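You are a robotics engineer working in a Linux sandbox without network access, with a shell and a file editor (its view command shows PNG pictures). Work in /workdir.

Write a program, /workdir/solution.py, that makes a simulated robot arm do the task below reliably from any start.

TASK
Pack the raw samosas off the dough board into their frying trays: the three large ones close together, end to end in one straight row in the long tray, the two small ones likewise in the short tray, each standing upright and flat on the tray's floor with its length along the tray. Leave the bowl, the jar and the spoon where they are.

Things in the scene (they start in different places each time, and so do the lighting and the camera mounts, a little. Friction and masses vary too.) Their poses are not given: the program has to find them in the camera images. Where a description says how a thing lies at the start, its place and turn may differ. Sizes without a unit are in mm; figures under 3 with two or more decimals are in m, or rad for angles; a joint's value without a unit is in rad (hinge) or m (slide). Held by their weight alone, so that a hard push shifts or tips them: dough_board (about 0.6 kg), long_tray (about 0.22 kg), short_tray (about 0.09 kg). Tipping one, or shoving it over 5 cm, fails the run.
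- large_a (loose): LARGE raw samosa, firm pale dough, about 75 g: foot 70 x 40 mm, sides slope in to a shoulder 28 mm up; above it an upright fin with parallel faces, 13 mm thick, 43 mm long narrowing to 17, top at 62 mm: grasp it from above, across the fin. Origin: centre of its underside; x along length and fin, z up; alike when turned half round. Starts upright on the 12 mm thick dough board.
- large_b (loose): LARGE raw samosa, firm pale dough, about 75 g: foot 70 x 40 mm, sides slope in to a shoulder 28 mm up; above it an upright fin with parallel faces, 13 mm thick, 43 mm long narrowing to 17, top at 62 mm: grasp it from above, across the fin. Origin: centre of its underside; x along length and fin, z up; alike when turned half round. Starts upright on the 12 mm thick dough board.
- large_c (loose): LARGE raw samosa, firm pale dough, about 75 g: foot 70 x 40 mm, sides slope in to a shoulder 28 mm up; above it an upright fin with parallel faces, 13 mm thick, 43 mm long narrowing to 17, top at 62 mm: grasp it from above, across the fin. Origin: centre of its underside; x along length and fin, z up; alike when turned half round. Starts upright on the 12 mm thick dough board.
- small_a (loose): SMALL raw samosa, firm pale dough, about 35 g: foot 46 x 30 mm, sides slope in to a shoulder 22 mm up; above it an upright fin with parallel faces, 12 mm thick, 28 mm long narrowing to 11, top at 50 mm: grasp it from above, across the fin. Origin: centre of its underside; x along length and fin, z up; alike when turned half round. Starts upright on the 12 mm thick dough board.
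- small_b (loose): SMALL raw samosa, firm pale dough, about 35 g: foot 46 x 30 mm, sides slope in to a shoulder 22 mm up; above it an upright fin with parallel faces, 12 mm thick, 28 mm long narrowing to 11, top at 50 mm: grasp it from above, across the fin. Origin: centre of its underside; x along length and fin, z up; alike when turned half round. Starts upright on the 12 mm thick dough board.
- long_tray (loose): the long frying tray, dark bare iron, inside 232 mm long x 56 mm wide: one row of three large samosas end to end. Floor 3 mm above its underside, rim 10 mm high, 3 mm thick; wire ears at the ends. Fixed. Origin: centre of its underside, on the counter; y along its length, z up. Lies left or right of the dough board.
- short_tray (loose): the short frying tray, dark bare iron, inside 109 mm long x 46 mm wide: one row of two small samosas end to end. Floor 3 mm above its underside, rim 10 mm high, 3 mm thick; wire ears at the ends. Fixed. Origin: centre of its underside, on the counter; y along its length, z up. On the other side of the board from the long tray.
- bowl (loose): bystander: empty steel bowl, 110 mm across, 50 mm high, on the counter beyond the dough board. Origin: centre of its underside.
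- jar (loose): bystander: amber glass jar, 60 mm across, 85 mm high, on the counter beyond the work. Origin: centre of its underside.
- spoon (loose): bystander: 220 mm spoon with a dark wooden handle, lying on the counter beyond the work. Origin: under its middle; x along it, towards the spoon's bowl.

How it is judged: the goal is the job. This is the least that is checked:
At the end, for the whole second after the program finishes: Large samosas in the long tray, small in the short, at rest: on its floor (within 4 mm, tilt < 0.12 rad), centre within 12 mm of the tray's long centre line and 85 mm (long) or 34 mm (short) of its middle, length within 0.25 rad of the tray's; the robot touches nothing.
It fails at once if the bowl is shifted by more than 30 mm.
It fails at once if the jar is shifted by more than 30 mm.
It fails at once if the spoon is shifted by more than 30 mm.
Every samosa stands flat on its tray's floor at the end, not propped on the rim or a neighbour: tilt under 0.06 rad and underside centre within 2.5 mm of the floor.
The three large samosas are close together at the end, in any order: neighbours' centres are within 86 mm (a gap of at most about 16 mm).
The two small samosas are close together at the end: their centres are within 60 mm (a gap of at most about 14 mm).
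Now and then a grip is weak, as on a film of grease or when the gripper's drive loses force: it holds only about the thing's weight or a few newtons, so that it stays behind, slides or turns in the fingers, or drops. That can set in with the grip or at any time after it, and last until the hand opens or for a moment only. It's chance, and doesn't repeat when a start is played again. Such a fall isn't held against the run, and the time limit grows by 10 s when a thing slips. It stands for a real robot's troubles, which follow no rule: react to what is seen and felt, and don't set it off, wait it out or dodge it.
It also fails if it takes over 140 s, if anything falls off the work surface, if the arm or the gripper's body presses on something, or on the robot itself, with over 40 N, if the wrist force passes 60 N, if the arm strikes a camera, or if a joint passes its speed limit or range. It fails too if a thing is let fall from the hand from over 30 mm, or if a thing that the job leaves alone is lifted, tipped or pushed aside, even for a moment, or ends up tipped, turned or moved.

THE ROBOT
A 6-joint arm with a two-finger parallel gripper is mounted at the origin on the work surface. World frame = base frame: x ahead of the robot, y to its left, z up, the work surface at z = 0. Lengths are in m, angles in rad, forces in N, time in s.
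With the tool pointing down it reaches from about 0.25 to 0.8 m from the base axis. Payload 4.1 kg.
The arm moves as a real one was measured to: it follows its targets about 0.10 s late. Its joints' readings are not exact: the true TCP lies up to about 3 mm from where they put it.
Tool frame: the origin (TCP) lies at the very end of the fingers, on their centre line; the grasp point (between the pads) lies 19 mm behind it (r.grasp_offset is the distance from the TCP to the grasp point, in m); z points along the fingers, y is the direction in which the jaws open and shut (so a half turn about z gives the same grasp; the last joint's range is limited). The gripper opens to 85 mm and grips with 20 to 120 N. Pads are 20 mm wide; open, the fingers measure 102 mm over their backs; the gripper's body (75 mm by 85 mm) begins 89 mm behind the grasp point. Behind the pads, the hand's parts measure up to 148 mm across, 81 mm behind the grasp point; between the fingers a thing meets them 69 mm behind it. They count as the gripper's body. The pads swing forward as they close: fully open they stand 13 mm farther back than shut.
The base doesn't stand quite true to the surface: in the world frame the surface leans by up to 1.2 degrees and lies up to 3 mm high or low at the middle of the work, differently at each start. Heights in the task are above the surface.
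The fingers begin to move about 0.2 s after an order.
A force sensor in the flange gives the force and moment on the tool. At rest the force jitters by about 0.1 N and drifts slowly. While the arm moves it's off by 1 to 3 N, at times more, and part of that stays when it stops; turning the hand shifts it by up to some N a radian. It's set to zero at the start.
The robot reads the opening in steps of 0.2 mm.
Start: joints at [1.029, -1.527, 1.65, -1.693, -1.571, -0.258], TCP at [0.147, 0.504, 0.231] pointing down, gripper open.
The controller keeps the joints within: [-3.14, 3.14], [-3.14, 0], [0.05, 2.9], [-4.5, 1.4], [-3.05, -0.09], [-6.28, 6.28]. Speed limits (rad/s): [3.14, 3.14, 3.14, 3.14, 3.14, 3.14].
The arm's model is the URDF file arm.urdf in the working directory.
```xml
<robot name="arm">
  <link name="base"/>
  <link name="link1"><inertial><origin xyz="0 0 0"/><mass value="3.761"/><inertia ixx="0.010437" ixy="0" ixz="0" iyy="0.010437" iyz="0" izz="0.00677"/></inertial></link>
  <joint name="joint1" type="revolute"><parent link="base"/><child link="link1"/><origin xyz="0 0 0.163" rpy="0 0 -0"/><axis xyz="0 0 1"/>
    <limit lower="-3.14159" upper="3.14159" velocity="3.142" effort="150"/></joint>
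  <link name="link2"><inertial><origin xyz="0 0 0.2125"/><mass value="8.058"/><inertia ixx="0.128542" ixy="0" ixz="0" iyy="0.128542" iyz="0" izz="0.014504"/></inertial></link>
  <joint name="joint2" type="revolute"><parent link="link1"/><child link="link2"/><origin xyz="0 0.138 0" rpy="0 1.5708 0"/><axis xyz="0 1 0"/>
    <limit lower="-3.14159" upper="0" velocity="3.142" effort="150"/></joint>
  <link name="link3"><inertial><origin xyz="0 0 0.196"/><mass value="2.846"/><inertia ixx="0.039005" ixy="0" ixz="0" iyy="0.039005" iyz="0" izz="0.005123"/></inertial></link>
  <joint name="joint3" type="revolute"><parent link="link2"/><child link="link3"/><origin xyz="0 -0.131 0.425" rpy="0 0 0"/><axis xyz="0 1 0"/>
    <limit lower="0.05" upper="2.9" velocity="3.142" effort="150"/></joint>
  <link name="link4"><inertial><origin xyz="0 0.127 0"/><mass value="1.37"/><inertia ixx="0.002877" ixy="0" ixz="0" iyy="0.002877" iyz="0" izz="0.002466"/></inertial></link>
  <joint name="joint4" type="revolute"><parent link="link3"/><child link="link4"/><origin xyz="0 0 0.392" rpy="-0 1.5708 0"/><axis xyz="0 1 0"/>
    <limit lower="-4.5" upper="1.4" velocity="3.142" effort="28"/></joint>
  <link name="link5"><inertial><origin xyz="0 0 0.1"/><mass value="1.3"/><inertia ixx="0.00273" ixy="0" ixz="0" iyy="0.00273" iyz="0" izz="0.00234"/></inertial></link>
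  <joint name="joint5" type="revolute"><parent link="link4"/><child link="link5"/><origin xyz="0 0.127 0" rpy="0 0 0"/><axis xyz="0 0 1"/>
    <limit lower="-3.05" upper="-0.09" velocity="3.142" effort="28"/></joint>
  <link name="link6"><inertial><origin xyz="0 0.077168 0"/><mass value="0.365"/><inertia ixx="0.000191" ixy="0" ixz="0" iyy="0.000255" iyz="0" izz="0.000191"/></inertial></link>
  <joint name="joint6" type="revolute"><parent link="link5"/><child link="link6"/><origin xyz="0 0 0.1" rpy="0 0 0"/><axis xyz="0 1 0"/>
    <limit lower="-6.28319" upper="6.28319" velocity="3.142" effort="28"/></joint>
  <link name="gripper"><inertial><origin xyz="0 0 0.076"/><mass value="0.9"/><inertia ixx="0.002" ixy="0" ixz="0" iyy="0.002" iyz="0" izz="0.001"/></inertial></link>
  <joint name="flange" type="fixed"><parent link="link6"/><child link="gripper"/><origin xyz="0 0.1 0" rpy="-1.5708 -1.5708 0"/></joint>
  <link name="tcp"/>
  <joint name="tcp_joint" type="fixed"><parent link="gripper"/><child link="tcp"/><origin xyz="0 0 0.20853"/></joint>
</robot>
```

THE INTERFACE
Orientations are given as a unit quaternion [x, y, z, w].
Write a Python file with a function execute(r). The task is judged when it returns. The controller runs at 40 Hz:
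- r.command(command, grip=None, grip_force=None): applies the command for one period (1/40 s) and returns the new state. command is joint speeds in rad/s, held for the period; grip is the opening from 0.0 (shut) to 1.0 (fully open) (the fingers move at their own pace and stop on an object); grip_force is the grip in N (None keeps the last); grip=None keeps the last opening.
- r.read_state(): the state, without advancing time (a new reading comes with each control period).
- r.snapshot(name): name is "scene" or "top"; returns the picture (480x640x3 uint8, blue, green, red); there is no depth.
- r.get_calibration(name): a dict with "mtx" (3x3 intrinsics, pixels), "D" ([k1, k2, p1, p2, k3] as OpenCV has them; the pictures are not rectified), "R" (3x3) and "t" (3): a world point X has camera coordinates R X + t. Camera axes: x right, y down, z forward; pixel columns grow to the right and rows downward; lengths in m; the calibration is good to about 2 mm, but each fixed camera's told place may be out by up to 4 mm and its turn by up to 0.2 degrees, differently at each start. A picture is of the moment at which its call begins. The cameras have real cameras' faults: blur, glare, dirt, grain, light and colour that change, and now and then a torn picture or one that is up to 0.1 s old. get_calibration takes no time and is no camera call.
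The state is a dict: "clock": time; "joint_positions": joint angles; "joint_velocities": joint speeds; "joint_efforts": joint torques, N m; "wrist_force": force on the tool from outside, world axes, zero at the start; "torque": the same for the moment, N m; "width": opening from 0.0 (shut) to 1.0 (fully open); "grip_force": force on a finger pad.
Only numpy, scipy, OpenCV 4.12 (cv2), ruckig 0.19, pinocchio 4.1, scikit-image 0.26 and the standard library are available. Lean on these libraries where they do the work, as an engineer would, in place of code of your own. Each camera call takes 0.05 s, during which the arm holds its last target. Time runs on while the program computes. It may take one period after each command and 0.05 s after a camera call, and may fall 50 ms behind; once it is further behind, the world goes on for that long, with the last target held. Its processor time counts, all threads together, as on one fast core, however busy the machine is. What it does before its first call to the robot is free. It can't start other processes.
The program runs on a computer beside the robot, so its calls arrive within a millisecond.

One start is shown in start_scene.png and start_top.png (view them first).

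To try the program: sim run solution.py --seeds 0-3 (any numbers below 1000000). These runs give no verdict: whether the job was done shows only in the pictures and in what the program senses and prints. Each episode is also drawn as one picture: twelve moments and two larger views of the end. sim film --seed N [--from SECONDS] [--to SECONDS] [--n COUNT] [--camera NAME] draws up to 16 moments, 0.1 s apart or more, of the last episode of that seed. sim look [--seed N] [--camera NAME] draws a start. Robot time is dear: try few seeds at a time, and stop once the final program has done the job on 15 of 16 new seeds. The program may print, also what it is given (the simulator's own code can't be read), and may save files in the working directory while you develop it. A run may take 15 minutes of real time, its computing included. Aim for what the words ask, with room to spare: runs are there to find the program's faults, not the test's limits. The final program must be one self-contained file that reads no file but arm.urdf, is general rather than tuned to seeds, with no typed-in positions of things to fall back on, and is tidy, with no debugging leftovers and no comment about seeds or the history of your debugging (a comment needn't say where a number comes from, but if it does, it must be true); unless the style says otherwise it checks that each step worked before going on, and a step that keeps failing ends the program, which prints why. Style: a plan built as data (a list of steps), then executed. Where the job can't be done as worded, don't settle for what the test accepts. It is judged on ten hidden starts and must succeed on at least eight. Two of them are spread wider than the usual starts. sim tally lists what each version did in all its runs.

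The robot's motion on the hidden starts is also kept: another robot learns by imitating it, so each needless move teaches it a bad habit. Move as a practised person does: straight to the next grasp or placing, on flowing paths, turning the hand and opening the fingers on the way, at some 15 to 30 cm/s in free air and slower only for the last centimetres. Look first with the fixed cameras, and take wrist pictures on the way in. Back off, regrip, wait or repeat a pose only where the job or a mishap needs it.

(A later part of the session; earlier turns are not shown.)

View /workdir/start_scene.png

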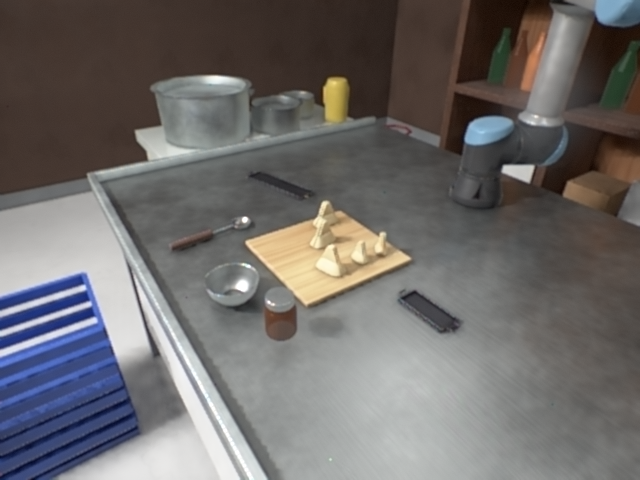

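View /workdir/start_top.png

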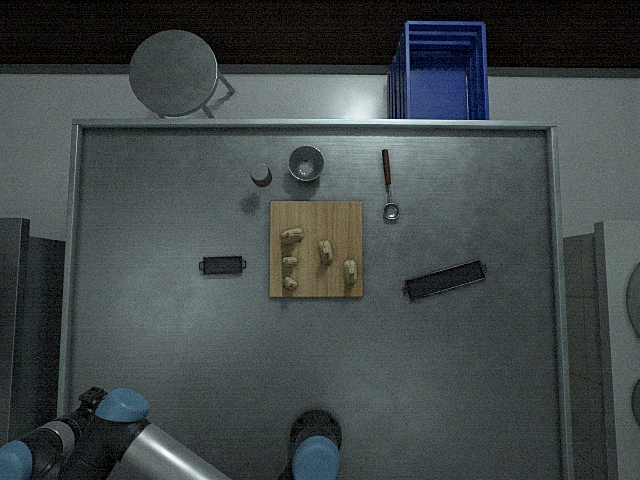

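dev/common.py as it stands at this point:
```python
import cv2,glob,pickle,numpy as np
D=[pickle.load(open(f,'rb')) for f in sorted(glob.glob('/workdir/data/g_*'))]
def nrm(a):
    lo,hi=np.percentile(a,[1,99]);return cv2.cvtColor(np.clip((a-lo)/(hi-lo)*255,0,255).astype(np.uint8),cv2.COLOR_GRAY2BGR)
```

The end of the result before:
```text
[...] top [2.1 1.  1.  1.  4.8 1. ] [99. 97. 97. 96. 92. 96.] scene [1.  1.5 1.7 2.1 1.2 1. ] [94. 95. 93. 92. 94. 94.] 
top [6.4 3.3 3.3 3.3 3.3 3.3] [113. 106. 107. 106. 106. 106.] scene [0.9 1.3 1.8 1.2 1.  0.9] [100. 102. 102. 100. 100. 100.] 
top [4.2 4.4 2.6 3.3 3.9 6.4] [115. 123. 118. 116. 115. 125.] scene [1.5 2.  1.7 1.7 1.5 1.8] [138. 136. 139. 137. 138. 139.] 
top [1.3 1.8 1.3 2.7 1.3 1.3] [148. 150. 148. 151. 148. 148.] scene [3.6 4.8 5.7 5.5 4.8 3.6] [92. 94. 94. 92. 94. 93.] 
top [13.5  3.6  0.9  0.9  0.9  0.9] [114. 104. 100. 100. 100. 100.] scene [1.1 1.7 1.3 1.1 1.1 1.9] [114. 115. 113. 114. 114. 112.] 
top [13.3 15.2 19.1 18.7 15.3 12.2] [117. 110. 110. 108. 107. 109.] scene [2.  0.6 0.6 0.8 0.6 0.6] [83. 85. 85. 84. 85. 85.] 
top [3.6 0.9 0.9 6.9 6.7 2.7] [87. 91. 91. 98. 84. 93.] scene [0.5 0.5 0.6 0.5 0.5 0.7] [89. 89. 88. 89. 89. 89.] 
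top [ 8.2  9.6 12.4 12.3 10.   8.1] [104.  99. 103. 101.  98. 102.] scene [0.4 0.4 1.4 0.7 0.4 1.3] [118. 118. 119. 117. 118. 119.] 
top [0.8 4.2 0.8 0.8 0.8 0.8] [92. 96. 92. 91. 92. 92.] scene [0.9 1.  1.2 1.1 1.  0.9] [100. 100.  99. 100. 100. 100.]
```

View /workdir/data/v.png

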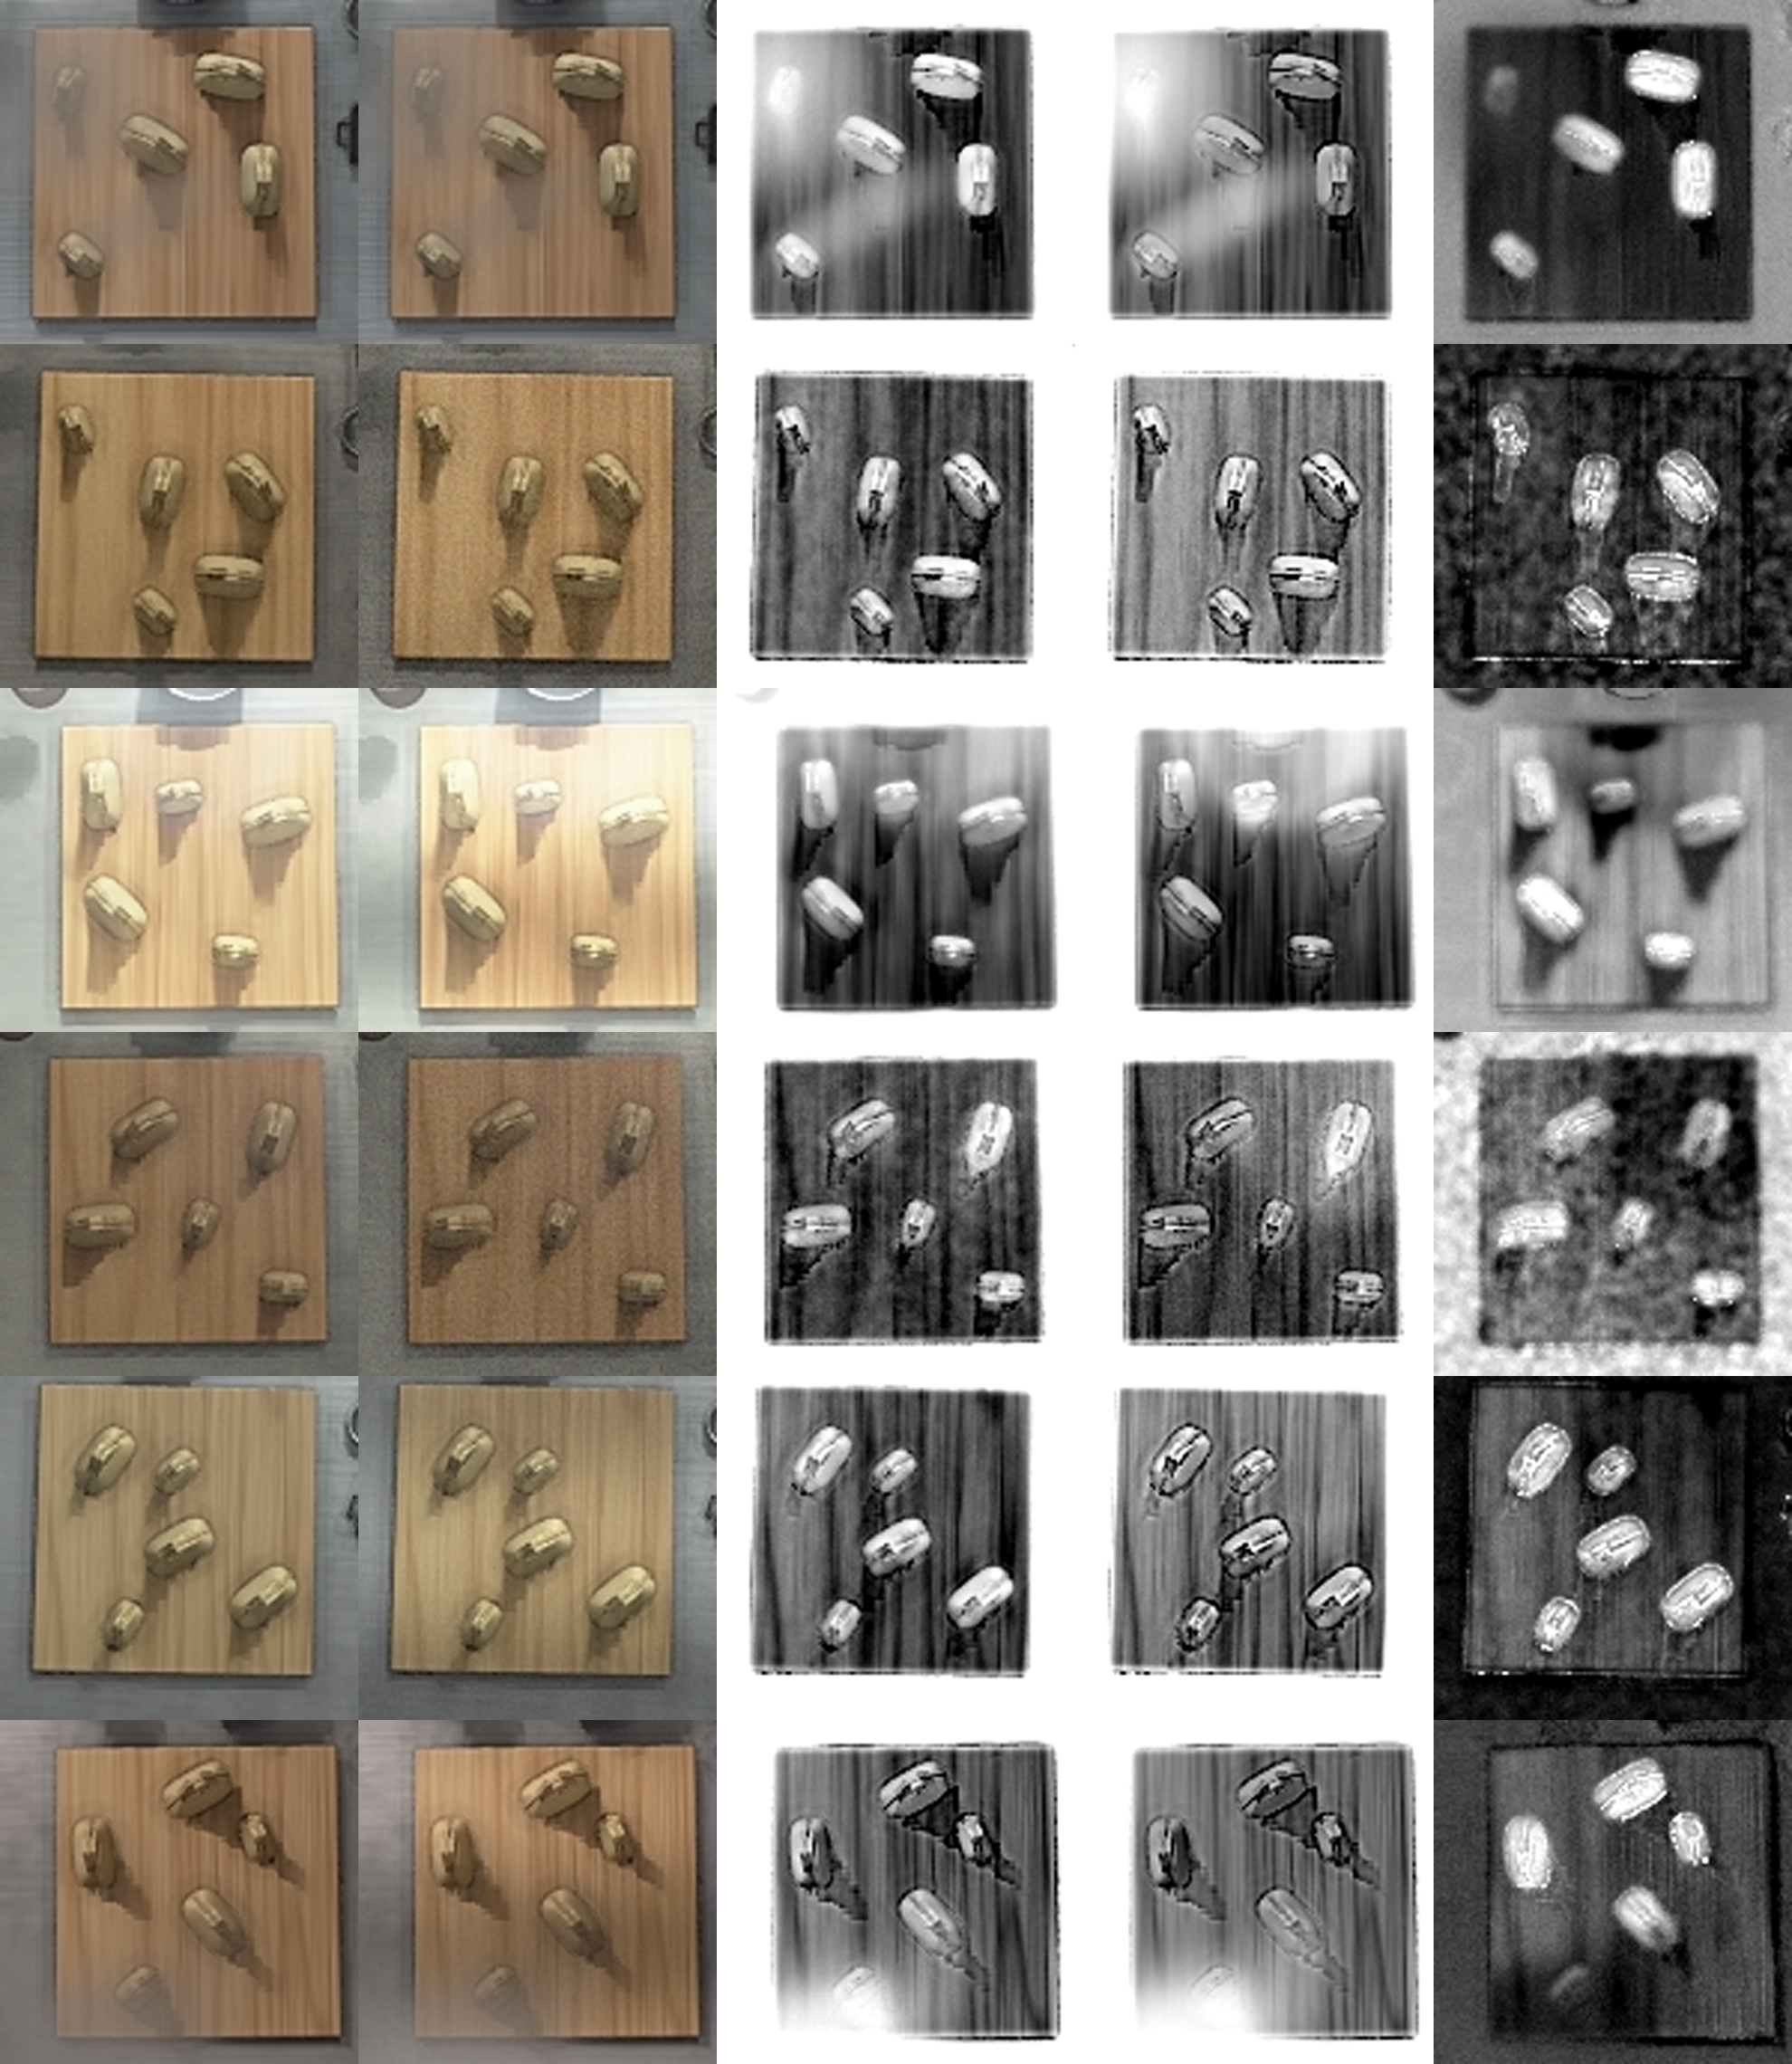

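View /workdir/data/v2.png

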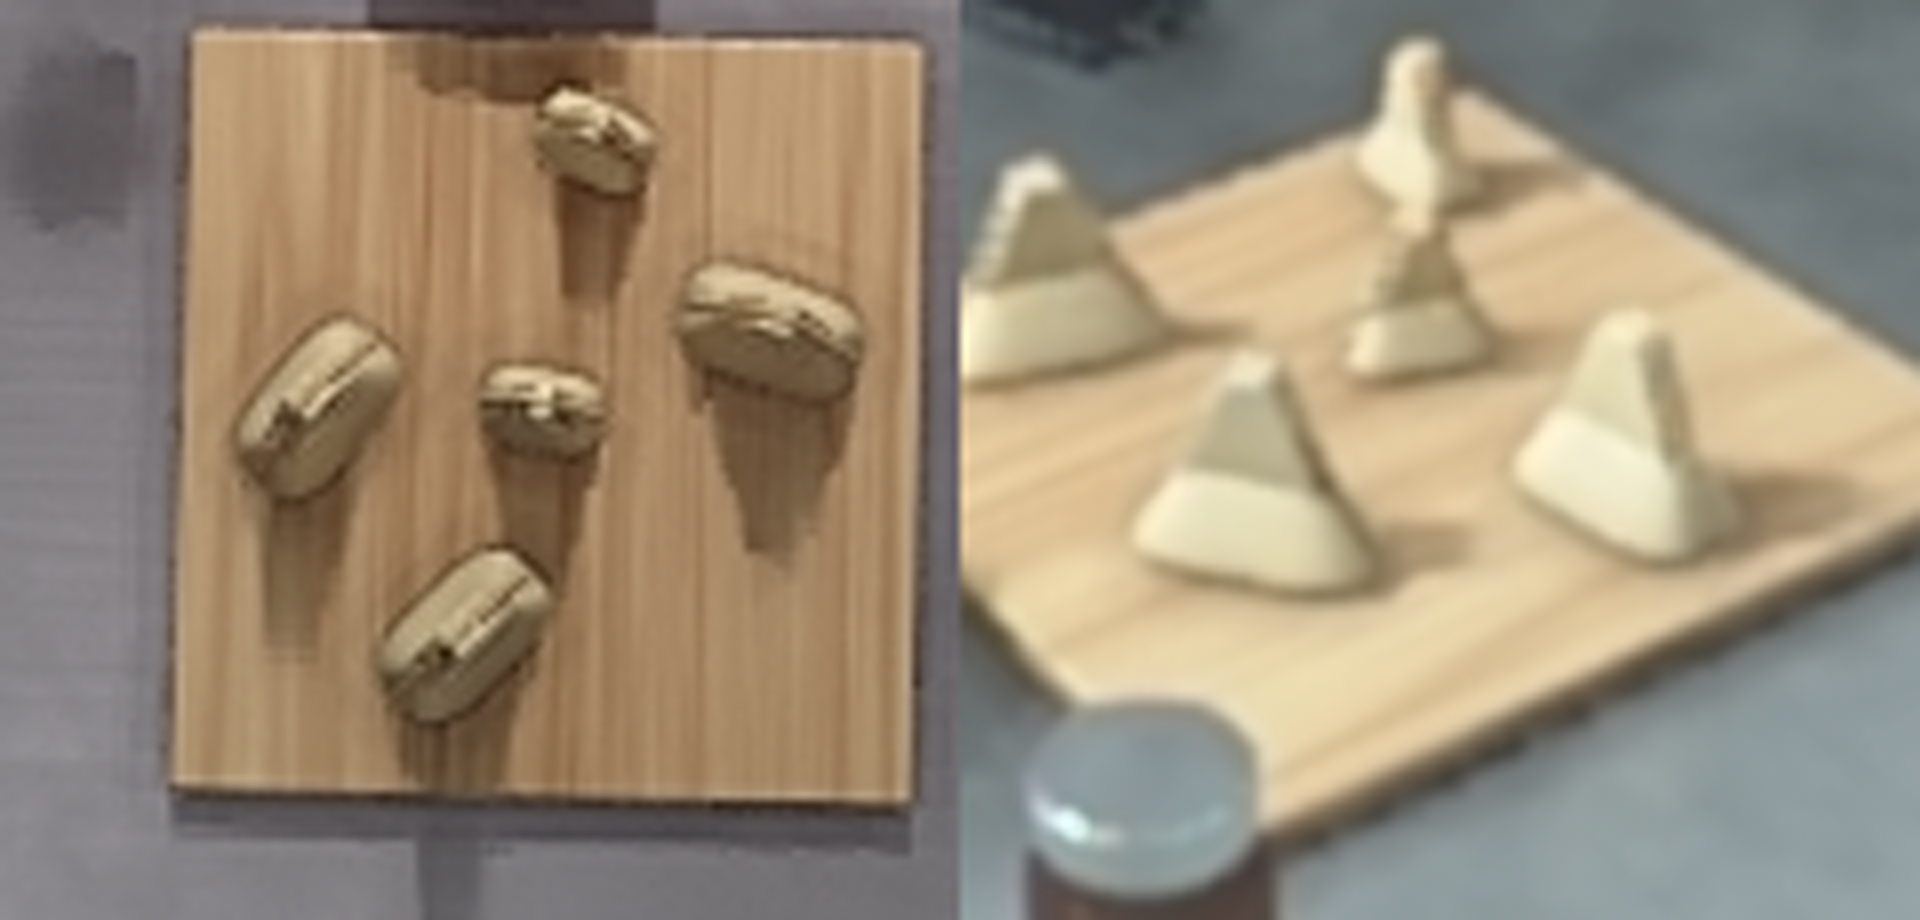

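```bash
cd /workdir/dev; cat > p1.py <<'E'
from common import *
def proj(c,P):
    return cv2.projectPoints(np.array(P,float).reshape(-1,3),cv2.Rodrigues(c['R'])[0],c['t'],c['mtx'],c['D'])[0][:,0]
T=[]
for i,d in enumerate(D):
    row=[]
    for n in ('top','scene'):
        a=np.mean(d[n],0).astype(np.float32)
        u,v=proj(d['cal'][n],[.53,0,.012])[0].astype(int)
        w=55 if n=='top' else 85
        a=a[v-55:v+55,u-w:u+w]
        px=a.reshape(-1,3); s=(px[:,2]-px[:,0])/px.sum(1)
        wood=np.median(px[s>np.percentile(s,75)],0); gray=np.median(px[s<np.percentile(s,15)],0)
        nn=np.cross(gray,wood);nn/=nn[1]
        g=(a@nn)/(a.mean(2)+10)
        row.append(cv2.resize(nrm(g),None,fx=2.2,fy=2.2))
    T.append(np.hstack(row))
cv2.imwrite('../data/v.png',np.vstack([np.hstack(T[i:i+3]) for i in range(0,24,3)]))
R=[]
for i in [1,4,9,11,13,16]:
    d=D[i];a=np.mean(d['top'],0).astype(np.uint8)
    R.append(cv2.resize(a[215:300,130:510],None,fx=5,fy=5,interpolation=cv2.INTER_CUBIC))
cv2.imwrite('../data/v2.png',np.vstack(R[:4]))
for d in D[:5]:print([(-c['R'].T@c['t']).round(3) for c in d['cal'].values()])
E
python p1.py
```

View /workdir/data/v.png

View /workdir/data/v2.png

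```text
[array([1.026, 0.689, 0.603]), array([ 0.455, -0.028,  1.29 ])]
[array([1.036, 0.674, 0.548]), array([ 0.462, -0.003,  1.312])]
[array([1.032, 0.681, 0.593]), array([ 0.437, -0.011,  1.31 ])]
[array([1.031, 0.672, 0.59 ]), array([ 0.449, -0.014,  1.301])]
[array([1.043, 0.692, 0.591]), array([ 0.445, -0.004,  1.313])]
```

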